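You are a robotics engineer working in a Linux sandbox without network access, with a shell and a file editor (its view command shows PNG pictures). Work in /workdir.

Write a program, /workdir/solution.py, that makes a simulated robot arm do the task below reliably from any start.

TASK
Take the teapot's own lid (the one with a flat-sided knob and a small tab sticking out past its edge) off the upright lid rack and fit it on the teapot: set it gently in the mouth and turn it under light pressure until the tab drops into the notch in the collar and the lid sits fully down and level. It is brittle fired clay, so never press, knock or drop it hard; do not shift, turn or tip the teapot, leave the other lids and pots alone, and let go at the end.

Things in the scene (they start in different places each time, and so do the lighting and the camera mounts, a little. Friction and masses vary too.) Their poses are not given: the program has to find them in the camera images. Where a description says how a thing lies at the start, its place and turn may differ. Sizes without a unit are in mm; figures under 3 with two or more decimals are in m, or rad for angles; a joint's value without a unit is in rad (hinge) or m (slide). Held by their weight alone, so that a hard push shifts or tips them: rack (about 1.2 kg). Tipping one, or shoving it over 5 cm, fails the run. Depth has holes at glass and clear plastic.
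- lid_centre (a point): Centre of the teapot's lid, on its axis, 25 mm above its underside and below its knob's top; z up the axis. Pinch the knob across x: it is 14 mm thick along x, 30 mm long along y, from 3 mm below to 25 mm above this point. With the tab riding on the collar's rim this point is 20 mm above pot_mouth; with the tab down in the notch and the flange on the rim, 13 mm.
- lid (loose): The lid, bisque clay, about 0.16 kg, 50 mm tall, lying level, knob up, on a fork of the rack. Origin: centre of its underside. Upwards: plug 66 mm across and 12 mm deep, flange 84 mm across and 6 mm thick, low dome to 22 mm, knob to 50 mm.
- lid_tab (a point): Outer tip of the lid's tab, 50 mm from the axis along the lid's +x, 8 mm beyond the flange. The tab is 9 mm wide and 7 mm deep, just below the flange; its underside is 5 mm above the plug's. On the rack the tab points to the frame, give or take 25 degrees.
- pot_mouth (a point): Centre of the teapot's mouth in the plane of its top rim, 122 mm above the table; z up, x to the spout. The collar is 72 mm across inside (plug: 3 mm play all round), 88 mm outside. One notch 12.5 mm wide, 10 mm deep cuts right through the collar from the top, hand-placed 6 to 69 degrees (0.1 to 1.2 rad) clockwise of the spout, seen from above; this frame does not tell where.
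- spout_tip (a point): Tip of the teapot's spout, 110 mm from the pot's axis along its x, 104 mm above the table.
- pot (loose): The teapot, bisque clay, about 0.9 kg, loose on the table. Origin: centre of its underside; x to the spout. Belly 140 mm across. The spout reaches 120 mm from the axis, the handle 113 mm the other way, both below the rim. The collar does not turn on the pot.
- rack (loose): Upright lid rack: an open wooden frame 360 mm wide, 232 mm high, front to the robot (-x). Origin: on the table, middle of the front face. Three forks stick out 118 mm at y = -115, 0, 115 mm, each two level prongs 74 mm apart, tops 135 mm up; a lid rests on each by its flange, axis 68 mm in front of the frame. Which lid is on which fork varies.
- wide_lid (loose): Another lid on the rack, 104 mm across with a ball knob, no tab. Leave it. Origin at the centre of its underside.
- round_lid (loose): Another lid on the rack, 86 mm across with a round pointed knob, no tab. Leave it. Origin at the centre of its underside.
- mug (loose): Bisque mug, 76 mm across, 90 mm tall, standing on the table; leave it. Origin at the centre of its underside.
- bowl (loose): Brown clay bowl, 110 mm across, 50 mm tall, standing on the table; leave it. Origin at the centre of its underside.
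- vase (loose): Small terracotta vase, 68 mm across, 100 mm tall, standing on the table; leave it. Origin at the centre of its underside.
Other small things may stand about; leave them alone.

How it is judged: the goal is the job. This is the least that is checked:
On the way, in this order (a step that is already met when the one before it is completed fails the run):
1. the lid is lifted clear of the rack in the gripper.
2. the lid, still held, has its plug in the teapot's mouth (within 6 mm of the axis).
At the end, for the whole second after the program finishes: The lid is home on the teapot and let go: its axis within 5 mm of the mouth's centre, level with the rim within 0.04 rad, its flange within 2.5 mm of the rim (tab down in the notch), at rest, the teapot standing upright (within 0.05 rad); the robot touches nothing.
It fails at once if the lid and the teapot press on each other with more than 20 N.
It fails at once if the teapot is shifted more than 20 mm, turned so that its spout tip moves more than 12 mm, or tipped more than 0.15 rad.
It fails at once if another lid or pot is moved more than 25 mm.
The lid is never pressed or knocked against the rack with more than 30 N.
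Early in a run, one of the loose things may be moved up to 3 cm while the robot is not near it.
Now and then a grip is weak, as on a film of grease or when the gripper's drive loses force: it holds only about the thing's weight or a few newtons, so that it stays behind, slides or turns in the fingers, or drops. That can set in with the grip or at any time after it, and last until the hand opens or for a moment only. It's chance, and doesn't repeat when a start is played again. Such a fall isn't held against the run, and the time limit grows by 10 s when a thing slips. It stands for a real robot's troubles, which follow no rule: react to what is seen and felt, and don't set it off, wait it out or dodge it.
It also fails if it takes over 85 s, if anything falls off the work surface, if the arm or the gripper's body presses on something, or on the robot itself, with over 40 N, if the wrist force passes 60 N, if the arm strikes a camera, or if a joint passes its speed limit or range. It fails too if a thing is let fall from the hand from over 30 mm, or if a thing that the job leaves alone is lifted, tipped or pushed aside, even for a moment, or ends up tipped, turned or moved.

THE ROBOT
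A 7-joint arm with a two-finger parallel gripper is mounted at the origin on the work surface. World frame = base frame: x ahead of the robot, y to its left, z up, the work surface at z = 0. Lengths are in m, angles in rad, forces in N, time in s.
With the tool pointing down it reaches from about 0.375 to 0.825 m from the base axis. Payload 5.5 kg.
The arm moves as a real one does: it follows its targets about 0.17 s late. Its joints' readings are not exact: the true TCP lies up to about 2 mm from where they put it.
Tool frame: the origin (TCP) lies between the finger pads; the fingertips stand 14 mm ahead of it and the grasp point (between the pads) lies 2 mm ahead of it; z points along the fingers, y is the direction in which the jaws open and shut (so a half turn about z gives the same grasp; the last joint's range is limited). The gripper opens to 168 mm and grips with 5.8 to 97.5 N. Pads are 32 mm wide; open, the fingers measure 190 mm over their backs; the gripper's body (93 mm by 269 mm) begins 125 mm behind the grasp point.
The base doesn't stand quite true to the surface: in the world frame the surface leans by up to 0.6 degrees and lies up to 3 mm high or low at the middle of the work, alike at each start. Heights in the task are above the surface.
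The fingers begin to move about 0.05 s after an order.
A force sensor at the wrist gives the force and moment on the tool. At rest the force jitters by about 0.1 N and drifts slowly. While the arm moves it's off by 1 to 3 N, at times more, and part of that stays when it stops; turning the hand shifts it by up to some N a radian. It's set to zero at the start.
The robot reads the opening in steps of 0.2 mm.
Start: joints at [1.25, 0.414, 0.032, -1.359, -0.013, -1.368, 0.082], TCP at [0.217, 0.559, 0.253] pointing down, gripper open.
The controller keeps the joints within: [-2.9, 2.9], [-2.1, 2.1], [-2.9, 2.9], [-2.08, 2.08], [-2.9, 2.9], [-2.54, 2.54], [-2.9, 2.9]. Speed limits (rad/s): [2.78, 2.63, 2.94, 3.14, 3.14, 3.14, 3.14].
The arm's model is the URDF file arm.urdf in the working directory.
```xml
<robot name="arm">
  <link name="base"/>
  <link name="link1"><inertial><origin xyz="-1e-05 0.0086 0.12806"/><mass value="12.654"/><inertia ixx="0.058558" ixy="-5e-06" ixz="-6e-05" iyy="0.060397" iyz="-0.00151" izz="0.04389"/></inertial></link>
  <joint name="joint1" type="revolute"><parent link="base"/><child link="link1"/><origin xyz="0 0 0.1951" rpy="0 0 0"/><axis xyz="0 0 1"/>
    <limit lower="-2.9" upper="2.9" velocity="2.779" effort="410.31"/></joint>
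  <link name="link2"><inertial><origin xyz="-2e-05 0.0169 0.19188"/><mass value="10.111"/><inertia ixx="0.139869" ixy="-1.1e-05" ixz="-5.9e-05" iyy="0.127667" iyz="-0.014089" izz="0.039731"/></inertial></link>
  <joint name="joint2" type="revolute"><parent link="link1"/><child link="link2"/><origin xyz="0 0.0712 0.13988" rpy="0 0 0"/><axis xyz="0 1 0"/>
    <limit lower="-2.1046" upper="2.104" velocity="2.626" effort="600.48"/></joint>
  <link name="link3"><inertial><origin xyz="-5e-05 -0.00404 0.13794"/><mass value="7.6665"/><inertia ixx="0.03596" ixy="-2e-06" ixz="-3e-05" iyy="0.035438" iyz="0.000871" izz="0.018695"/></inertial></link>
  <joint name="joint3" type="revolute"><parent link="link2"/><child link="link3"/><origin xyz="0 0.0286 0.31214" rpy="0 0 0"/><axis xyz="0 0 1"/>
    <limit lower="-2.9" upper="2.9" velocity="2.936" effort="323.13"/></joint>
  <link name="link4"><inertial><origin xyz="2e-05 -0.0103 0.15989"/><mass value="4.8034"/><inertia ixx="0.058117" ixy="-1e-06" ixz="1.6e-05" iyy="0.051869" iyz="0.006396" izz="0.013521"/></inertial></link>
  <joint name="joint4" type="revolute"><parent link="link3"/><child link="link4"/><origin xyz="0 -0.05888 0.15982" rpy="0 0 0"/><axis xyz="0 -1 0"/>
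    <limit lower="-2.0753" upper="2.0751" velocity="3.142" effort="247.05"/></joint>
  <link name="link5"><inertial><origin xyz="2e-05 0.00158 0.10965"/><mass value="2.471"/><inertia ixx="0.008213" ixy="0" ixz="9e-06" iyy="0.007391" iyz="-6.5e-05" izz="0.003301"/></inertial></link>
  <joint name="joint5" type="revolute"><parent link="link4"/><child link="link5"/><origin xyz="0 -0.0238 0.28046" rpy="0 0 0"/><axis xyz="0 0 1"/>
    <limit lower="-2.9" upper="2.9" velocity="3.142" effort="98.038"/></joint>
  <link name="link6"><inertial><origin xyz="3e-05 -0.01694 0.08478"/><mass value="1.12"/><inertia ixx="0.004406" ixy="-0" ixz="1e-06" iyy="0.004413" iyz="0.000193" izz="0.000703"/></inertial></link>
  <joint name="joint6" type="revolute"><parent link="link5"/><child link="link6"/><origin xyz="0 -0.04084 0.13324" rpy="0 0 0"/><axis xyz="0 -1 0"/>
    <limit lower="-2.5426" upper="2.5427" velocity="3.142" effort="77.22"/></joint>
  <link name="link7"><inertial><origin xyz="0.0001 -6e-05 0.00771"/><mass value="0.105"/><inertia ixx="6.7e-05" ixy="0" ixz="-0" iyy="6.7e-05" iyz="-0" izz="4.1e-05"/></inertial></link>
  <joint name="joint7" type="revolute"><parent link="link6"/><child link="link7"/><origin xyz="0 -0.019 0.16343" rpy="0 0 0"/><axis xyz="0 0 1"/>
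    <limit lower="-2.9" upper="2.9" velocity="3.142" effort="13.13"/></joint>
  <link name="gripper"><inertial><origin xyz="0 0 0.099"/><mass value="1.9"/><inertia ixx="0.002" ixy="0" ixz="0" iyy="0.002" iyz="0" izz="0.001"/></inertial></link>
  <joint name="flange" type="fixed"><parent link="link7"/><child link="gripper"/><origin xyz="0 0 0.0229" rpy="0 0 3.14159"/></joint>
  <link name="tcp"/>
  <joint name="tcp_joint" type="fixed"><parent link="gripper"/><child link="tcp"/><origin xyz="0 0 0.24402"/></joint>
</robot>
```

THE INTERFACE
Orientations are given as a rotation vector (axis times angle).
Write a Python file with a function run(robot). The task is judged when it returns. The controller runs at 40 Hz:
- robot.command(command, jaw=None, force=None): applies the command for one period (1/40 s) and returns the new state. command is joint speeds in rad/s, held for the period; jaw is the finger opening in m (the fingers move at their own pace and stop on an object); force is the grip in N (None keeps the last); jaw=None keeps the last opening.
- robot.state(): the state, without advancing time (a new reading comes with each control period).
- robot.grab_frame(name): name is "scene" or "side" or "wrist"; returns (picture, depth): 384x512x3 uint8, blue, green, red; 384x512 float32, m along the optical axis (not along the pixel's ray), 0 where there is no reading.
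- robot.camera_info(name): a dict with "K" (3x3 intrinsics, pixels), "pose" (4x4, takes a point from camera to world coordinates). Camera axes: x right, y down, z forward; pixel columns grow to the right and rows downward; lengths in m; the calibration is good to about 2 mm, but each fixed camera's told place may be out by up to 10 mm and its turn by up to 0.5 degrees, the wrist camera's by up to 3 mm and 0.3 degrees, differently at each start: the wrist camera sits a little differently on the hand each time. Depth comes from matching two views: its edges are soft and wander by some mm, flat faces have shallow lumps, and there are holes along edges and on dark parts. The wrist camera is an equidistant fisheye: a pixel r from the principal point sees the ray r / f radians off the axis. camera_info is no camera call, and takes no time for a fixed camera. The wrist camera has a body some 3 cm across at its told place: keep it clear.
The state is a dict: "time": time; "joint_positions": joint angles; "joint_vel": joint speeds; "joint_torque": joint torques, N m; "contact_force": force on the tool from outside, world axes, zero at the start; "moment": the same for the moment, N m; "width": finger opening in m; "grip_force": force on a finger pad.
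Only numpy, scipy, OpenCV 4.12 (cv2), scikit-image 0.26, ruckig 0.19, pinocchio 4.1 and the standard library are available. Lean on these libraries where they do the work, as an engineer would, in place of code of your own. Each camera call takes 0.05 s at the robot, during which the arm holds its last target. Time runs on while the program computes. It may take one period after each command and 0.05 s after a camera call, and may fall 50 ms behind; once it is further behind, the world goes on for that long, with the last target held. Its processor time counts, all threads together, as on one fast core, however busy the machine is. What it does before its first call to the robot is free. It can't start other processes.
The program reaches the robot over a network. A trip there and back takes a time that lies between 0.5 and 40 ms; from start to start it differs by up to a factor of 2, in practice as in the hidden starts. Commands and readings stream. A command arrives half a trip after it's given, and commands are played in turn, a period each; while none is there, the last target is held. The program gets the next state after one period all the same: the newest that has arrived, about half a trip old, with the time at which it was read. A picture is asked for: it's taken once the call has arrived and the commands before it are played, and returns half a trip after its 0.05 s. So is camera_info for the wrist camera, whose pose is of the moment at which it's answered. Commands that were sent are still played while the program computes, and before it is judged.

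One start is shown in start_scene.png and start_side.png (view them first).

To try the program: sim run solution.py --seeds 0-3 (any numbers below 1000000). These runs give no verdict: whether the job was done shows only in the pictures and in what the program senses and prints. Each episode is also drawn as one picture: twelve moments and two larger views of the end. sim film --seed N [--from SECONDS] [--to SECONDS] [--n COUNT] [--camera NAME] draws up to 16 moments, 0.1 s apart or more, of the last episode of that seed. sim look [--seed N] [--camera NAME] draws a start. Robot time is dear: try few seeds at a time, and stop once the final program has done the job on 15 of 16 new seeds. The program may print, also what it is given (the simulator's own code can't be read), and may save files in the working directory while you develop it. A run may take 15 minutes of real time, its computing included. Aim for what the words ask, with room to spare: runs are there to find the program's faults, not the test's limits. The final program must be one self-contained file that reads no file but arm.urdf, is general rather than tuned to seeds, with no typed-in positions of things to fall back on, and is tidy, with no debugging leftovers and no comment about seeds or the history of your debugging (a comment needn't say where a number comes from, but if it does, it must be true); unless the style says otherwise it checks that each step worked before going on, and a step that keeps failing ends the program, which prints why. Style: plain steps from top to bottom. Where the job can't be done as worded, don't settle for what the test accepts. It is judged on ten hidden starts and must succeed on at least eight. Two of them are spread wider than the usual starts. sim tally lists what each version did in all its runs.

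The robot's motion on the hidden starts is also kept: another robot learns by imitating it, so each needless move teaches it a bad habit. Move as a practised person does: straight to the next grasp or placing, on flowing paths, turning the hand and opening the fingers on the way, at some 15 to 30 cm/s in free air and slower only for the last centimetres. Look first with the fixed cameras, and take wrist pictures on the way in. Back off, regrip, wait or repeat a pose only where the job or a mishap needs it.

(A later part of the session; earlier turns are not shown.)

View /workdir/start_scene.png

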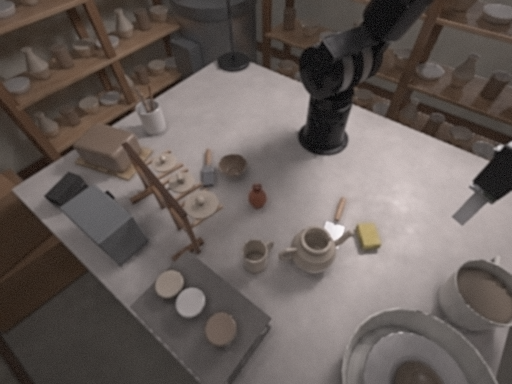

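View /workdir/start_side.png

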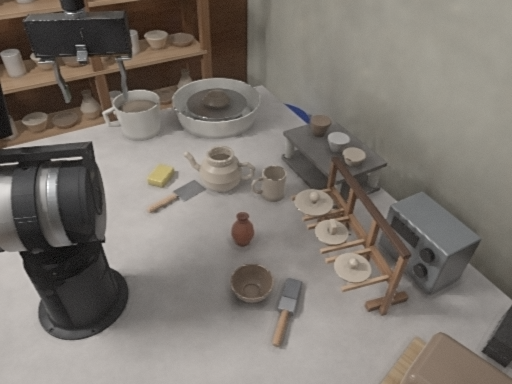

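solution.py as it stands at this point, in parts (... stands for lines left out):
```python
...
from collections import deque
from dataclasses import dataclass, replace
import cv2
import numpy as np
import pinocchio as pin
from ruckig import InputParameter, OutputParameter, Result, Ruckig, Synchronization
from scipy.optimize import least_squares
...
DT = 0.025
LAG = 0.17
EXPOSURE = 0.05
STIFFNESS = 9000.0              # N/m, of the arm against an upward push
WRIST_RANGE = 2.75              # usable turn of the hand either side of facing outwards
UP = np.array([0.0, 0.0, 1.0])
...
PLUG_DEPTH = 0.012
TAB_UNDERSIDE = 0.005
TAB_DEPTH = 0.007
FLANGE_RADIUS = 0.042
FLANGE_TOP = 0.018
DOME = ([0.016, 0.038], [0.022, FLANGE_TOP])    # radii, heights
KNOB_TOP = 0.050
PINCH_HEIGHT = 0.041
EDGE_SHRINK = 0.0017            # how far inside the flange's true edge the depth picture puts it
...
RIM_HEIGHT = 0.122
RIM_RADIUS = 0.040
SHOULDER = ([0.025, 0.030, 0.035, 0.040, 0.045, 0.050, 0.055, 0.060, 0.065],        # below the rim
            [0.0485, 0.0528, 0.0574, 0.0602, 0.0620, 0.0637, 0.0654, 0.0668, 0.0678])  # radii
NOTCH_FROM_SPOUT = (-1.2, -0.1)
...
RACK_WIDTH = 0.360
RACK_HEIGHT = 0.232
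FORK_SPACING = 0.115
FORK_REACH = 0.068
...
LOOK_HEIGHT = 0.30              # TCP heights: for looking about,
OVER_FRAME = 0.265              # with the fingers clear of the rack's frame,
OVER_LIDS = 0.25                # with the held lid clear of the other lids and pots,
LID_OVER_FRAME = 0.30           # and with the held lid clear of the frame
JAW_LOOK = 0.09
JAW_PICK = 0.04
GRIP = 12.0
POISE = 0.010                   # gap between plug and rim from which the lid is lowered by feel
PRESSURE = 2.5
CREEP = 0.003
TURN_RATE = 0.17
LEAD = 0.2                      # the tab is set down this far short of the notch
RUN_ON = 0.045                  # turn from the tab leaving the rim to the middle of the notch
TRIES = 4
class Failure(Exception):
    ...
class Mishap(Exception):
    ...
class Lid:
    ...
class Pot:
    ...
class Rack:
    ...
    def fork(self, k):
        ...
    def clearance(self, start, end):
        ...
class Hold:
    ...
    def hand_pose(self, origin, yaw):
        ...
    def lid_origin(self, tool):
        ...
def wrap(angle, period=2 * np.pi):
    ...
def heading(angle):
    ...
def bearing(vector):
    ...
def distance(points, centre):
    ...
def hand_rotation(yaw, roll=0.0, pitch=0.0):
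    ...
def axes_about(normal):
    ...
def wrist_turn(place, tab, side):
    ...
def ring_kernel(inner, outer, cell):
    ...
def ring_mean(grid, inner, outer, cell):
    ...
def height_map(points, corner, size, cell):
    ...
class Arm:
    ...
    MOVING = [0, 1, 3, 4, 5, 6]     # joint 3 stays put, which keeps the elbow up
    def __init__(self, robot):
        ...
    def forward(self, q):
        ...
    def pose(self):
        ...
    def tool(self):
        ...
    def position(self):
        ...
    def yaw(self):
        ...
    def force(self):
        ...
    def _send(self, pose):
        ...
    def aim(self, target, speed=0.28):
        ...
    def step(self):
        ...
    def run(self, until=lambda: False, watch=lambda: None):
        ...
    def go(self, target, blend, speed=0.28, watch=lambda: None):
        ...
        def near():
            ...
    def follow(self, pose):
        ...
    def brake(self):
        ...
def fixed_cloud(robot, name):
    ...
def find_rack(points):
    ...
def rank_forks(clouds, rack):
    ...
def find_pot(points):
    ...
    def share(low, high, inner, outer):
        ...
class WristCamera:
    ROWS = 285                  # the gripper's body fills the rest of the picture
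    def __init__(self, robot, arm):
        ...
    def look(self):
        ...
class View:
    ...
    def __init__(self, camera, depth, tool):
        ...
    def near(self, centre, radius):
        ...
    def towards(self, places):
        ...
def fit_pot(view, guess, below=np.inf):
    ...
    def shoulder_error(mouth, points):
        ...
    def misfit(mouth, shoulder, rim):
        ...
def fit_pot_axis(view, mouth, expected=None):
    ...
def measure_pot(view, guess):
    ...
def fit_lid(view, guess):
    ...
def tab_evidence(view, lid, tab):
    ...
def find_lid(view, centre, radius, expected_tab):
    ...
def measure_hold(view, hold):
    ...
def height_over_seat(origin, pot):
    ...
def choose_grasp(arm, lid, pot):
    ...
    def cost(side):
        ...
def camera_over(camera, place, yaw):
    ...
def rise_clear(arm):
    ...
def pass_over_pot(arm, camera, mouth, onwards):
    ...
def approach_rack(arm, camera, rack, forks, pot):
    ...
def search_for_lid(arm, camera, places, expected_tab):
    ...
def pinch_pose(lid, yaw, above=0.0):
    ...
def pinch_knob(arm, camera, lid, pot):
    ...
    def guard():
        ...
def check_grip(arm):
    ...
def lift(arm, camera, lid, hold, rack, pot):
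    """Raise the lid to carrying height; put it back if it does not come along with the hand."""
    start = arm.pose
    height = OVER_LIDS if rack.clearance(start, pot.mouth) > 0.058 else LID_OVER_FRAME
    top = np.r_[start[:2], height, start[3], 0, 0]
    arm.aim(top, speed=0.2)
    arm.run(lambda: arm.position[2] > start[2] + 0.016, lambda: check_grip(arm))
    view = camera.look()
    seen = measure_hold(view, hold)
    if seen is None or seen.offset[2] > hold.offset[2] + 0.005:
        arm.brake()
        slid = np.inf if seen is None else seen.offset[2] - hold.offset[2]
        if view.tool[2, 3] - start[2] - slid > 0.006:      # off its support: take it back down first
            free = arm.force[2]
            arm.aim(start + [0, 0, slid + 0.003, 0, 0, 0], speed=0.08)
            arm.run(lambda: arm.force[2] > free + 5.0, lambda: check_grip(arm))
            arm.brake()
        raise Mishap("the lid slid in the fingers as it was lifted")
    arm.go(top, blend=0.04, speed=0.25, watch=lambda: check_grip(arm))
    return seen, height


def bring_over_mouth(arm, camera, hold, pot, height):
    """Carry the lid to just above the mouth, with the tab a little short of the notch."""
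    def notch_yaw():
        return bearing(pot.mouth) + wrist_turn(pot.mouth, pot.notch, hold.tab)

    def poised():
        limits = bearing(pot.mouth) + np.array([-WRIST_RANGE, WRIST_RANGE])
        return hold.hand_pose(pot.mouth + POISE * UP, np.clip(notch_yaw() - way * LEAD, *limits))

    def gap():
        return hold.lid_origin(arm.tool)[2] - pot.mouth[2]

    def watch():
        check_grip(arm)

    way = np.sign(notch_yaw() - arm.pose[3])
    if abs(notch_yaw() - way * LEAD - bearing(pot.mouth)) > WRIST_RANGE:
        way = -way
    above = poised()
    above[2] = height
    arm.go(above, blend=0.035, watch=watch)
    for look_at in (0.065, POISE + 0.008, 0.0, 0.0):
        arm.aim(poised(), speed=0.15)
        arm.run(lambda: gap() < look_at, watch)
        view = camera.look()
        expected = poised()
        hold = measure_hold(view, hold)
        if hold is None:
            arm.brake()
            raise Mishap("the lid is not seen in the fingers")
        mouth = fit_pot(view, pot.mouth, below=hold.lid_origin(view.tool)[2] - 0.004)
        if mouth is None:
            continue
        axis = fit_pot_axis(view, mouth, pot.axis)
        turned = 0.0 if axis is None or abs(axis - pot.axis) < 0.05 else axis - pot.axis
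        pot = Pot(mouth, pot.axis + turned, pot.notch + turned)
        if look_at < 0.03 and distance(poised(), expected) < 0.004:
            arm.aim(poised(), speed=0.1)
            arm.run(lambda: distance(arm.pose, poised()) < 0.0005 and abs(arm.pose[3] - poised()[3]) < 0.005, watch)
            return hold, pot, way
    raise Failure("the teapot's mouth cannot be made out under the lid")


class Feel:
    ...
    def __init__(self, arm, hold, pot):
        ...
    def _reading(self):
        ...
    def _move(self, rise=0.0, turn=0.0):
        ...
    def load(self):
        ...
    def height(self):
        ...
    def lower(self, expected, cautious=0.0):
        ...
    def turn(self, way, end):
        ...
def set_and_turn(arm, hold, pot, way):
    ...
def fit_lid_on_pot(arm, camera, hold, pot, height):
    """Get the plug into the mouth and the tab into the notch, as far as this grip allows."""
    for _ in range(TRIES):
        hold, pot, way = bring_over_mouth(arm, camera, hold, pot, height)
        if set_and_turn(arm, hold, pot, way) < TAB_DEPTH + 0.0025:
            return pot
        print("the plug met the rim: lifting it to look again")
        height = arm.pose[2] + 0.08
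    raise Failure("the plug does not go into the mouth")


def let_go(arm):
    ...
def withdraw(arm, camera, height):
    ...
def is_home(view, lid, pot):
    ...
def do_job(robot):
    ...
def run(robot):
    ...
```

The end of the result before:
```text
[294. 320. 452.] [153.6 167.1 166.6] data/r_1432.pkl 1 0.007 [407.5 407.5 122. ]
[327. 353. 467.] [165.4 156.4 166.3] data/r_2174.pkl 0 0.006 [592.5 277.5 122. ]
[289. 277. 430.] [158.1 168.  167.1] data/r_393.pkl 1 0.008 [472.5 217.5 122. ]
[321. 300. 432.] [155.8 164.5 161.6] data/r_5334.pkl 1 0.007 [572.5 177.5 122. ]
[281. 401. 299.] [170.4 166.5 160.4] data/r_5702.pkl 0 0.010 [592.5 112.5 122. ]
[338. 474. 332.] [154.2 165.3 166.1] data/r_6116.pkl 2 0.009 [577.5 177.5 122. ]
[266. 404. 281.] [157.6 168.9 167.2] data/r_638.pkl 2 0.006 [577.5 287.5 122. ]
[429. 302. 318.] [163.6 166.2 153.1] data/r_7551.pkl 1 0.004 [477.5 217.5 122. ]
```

```bash
cd /workdir; python3 - <<'E'
s=open('solution.py').read()
def rep(a,b):
    global s
    assert s.count(a)==1,a
    s=s.replace(a,b)
rep("slid = np.inf if seen is None","slid = 0.0 if seen is None")
rep("""        hold = measure_hold(view, hold)
        if hold is None:
            arm.brake()
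            raise Mishap("the lid is not seen in the fingers")
""","""        hold = measure_hold(view, hold) or hold
""")
open('solution.py','w').write(s)
E
cat > f1.py <<'E'
def _fault(st,jaw,force):
    if _G.get('ph')=='bring_over_mouth' and 'f0' not in _G and st['time']>_G['t_bring_over_mouth']+DELAY:_G['f0']=st['time']
    if 'f0' in _G and st['time']<_G['f0']+0.1:return 0.022,force
    return jaw,force
E
(cat solution.py; echo "DELAY=0.9"; cat f1.py devtail.py) > dev_drop.py; sim run dev_drop.py --seeds 10-13 | grep -v "fit_pot\|find_rack\|printed"
```

```text
seed 10: ran (21.5 s, 0.21 s of it while the program computed)
  peaks (forces smoothed over 0.04 s; joint_speed as a share of its limit): {'wrist_N': 4.26, 'joint_speed': 0.67}
      2.43 measure_pot Pot(mouth=array([0.4114, 0.178 , 0.1217]), axis=1.173143644653371, notch=0.29438940020557236)
      3.73 find_lid Lid(origin=array([ 0.5417, -0.2096,  0.124 ]), normal=array([0.0079, 0.0088, 0.9999]), tab=0.13457835466959933)
      4.43 find_lid Lid(origin=array([ 0.5398, -0.2091,  0.1242]), normal=array([0.0015, 0.002 , 1.    ]), tab=0.15827880828224128)
      5.78 measure_hold Hold(offset=array([ 0.0012, -0.0006,  0.0423]), pitch=0.005239622186446536, tab=-1.5707963267948966)
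    the lid slipped out of the fingers
      7.96 find_lid Lid(origin=array([ 0.5814,  0.0533, -0.0002]), normal=array([ 0.006 , -0.0043,  1.    ]), tab=3.6124534383631235)
    the lid is not home: taking it afresh
      10.04 find_lid Lid(origin=array([0.5835, 0.0527, 0.0007]), normal=array([0.0016, 0.0047, 1.    ]), tab=3.511101457649431)
      11.38 measure_hold Hold(offset=array([ 0.0001, -0.0012,  0.0425]), pitch=0.005427689649910328, tab=1.5707963267948966)
      14.26 measure_hold Hold(offset=array([ 0.    , -0.0011,  0.0425]), pitch=0.006493105737225803, tab=1.5707963267948966)
      14.67 measure_hold Hold(offset=array([ 0.    , -0.0011,  0.0426]), pitch=0.005552674364959824, tab=1.5707963267948966)
      16.52 lower 0.007322324663002797
      17.67 turn True
      18.89 lower 0.0006227430119415261
      20.20 find_lid Lid(origin=array([0.4148, 0.1786, 0.1104]), normal=array([ 0.0012, -0.0133,  0.9999]), tab=0.24665268184806755)
    the lid is 0.5 mm above its seat, 0.3 mm off centre, tilted 0.013 rad
    done: the lid is home
    data/r_6145.pkl [('pass_over_pot', 0.33), ('approach_rack', 2.43), ('pinch_knob', 3.73), ('lift', 5.23), ('bring_over_mouth', 5.78), ('let_go', 6.97), ('withdraw', 7.2), ('pinch_knob', 7.96), ('lift', 10.84), ('bring_over_mouth', 11.88), ('set_and_turn', 14.67), ('let_go', 18.89), ('withdraw', 19.07)]
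seed 11: ran (22.31 s, 0.28 s of it while the program computed)
  peaks (forces smoothed over 0.04 s; joint_speed as a share of its limit): {'wrist_N': 3.35, 'joint_speed': 0.75}
      2.45 measure_pot Pot(mouth=array([0.5104, 0.2237, 0.1221]), axis=0.5113835472195041, notch=3.057495088544908)
      3.58 find_lid Lid(origin=array([ 0.6704, -0.0976,  0.1242]), normal=array([0.0007, 0.0003, 1.    ]), tab=-0.7293183919241595)
      4.26 find_lid Lid(origin=array([ 0.6704, -0.0982,  0.1241]), normal=array([-0.0008,  0.0035,  1.    ]), tab=-0.7731083393584268)
      5.58 measure_hold Hold(offset=array([-0.0001,  0.0026,  0.0423]), pitch=0.005019606921604038, tab=-1.5707963267948966)
    the lid slipped out of the fingers
      8.24 find_lid Lid(origin=array([ 0.4998, -0.0303,  0.001 ]), normal=array([0.0109, 0.0053, 0.9999]), tab=5.733030589170608)
    the lid is not home: taking it afresh
      10.54 find_lid Lid(origin=array([ 0.5031, -0.0311,  0.001 ]), normal=array([ 0.0052, -0.0062,  1.    ]), tab=5.7409472919106666)
      11.88 measure_hold Hold(offset=array([0.0006, 0.0024, 0.042 ]), pitch=0.0017581711841321507, tab=7.853981633974483)
      14.97 measure_hold Hold(offset=array([0.0007, 0.0025, 0.0421]), pitch=-0.0019541375028596887, tab=7.853981633974483)
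      15.38 measure_hold Hold(offset=array([0.0007, 0.0024, 0.0421]), pitch=-0.001929703632140451, tab=7.853981633974483)
      17.28 lower 0.00724123862172199
      18.43 turn True
      19.66 lower 0.00027561043550375364
      20.96 find_lid Lid(origin=array([0.5108, 0.2249, 0.1106]), normal=array([-0.0024,  0.0067,  1.    ]), tab=3.1499524719257006)
    the lid is 0.4 mm above its seat, 0.5 mm off centre, tilted 0.007 rad
    done: the lid is home
    data/r_5150.pkl [('pass_over_pot', 0.34), ('approach_rack', 2.45), ('pinch_knob', 3.58), ('lift', 5.08), ('bring_over_mouth', 5.58), ('let_go', 6.76), ('withdraw', 6.96), ('pinch_knob', 8.24), ('lift', 11.37), ('bring_over_mouth', 12.4), ('set_and_turn', 15.38), ('let_go', 19.66), ('withdraw', 19.81)]
seed 12: ran (12.91 s, 0.42 s of it while the program computed)
  peaks (forces smoothed over 0.04 s; joint_speed as a share of its limit): {'wrist_N': 3.19, 'joint_speed': 0.77}
      3.02 measure_pot Pot(mouth=array([0.5761, 0.0677, 0.127 ]), axis=3.061689227093391, notch=2.8981084040827323)
      4.14 find_lid Lid(origin=array([ 0.3969, -0.2824,  0.1291]), normal=array([0.007, 0.007, 1.   ]), tab=-0.7000167953398388)
      4.80 find_lid Lid(origin=array([ 0.3976, -0.282 ,  0.1292]), normal=array([0.0025, 0.0043, 1.    ]), tab=-0.7184998319824139)
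      6.17 measure_hold Hold(offset=array([-0.0004,  0.0005,  0.0423]), pitch=0.010631186351358771, tab=-1.5707963267948966)
    the lid slipped out of the fingers
      8.82 find_lid None
    the lid is not home: taking it afresh
      9.91 find_lid None
      11.22 find_lid None
      11.61 find_lid None
    stopped: the lid is not to be seen lying knob up
    data/r_3140.pkl [('pass_over_pot', 0.37), ('approach_rack', 3.02), ('pinch_knob', 4.14), ('lift', 5.65), ('bring_over_mouth', 6.17), ('let_go', 7.37), ('withdraw', 7.59), ('search_for_lid', 8.82)]
seed 13: ran (21.44 s, 0.26 s of it while the program computed)
  peaks (forces smoothed over 0.04 s; joint_speed as a share of its limit): {'wrist_N': 4.04, 'joint_speed': 0.69}
      2.52 measure_pot Pot(mouth=array([0.5374, 0.2141, 0.1261]), axis=0.668688417276979, notch=3.5110366405353512)
      3.26 find_lid Lid(origin=array([ 0.5999, -0.0396,  0.1276]), normal=array([0.005 , 0.0034, 1.    ]), tab=0.15254113346671616)
      3.92 find_lid Lid(origin=array([ 0.5981, -0.0388,  0.1276]), normal=array([-0.    , -0.0004,  1.    ]), tab=0.1338498827514818)
      5.30 measure_hold Hold(offset=array([0.0027, 0.0029, 0.0426]), pitch=0.0009142192682476704, tab=-1.5707963267948966)
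    the lid slipped out of the fingers
      7.97 find_lid Lid(origin=array([0.5122, 0.0734, 0.0048]), normal=array([0.0077, 0.0071, 0.9999]), tab=5.807775674445447)
    the lid is not home: taking it afresh
      10.20 find_lid Lid(origin=array([0.5149, 0.076 , 0.0046]), normal=array([0.0016, 0.0056, 1.    ]), tab=5.846216155038949)
      11.53 measure_hold Hold(offset=array([-0.0006,  0.0028,  0.0424]), pitch=0.0006911714669095702, tab=4.71238898038469)
      13.90 measure_hold Hold(offset=array([-0.0004,  0.003 ,  0.0425]), pitch=-0.0010705402878031247, tab=4.71238898038469)
      14.28 measure_hold Hold(offset=array([-0.0006,  0.003 ,  0.0424]), pitch=0.0014728250996670768, tab=4.71238898038469)
      16.18 lower 0.006999511588287863
      17.41 turn True
      18.76 lower 2.9607208022405795e-05
      20.09 find_lid Lid(origin=array([0.5313, 0.2126, 0.1143]), normal=array([ 0.0001, -0.0048,  1.    ]), tab=3.546205386846291)
    the lid is 0.4 mm above its seat, 1.1 mm off centre, tilted 0.005 rad
    done: the lid is home
    data/r_7750.pkl [('pass_over_pot', 0.33), ('approach_rack', 2.52), ('pinch_knob', 3.26), ('lift', 4.77), ('bring_over_mouth', 5.3), ('let_go', 6.5), ('withdraw', 6.72), ('pinch_knob', 7.97), ('lift', 11.03), ('bring_over_mouth', 12.03), ('set_and_turn', 14.28), ('let_go', 18.76), ('withdraw', 18.93)]
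seed 10 drawn, picture: /workdir/pics/film_21_10.png
seed 11 drawn, picture: /workdir/pics/film_21_11.png
seed 12 drawn, picture: /workdir/pics/film_21_12.png
seed 13 drawn, picture: /workdir/pics/film_21_13.png
4 run
```

View /workdir/pics/film_21_12.png

```bash
cd /workdir; python3 plot.py 6145 5150 7750; sim film --seed 10 --from 6.5 --to 12.5 --n 12 --camera side
```

View /workdir/data/p.png

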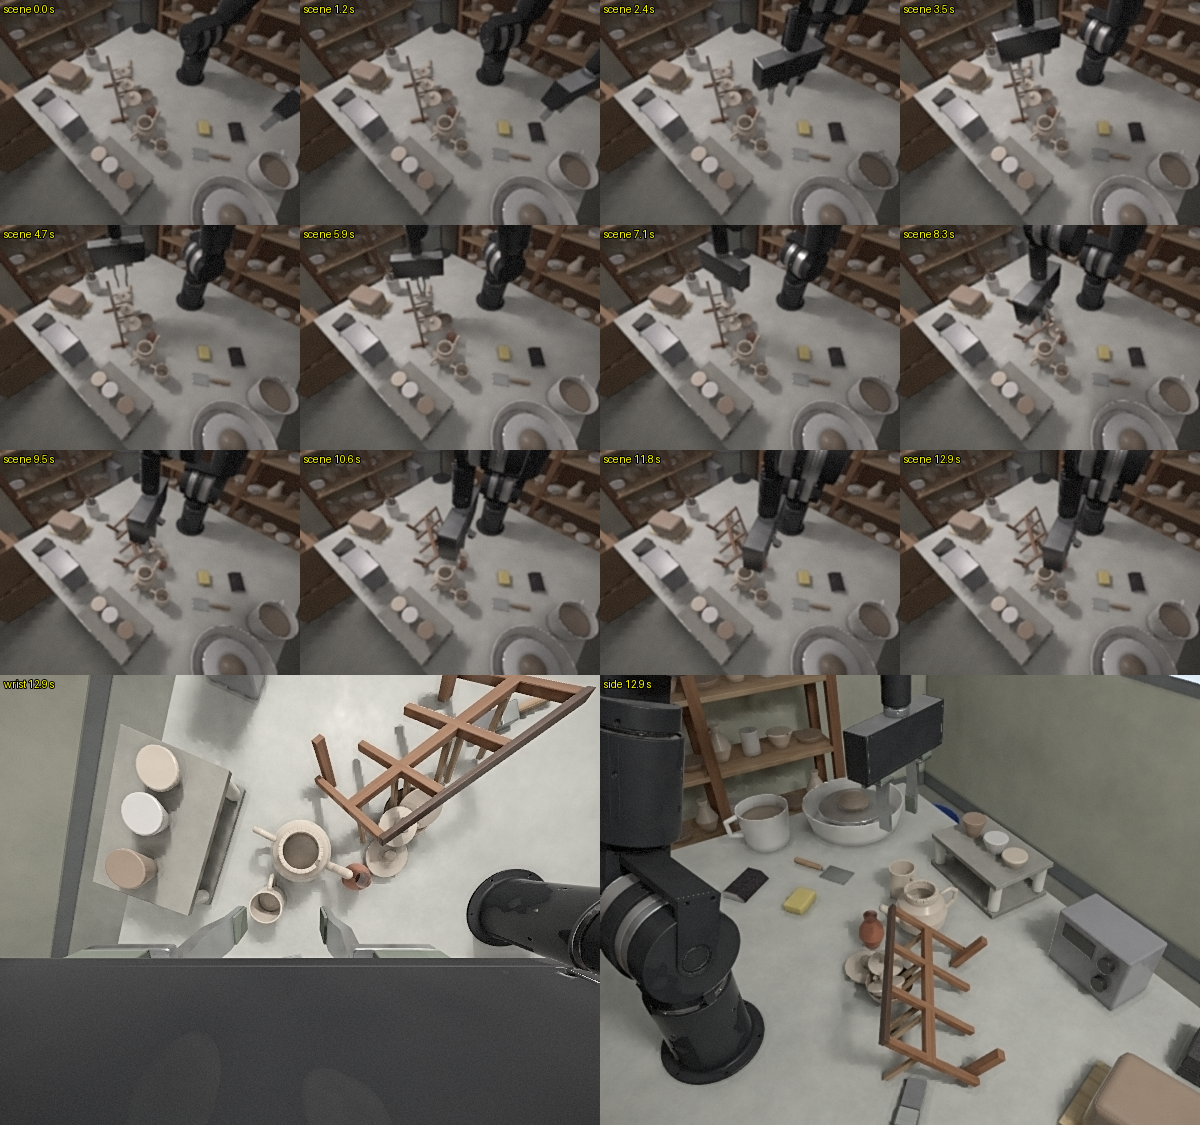

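```text
picture: /workdir/pics/part_0_10.png
```

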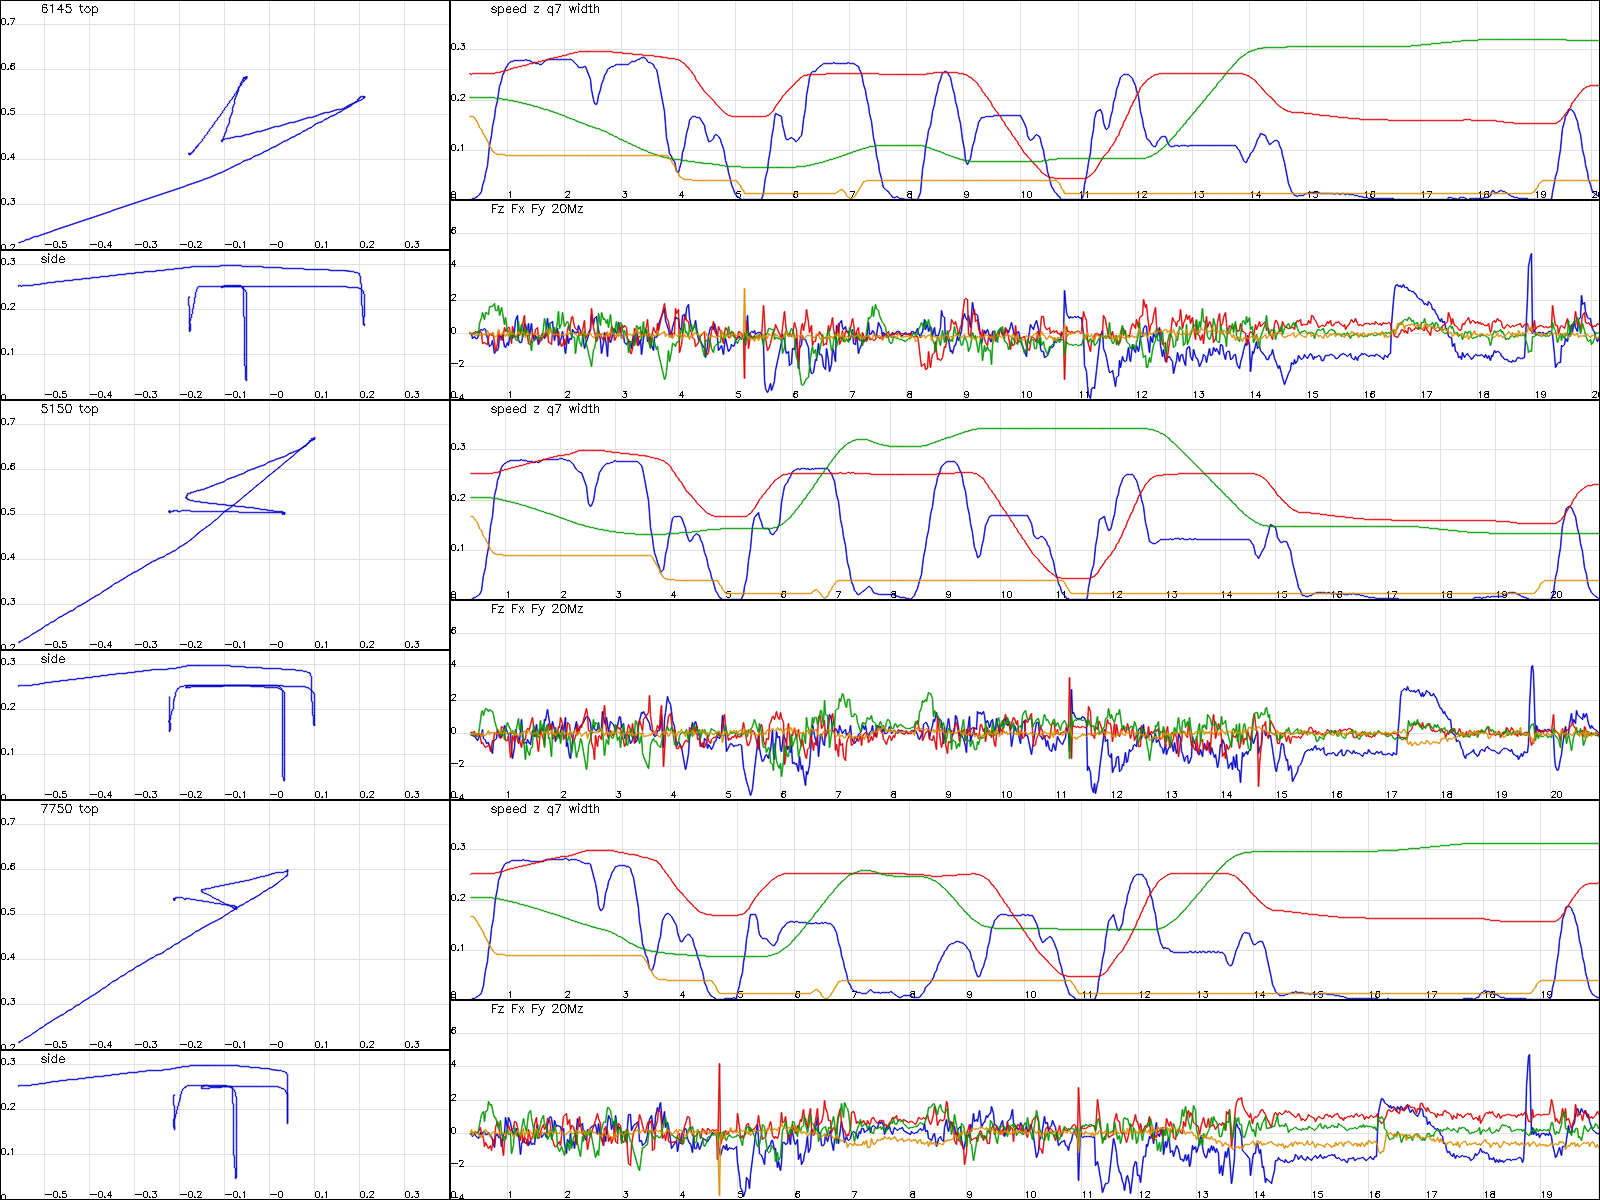

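```bash
cd /workdir; sim film --seed 12 --from 6.6 --to 8.8 --n 12 --camera side
```

View /workdir/pics/part_0_10.png

```text
picture: /workdir/pics/part_1_12.png
```

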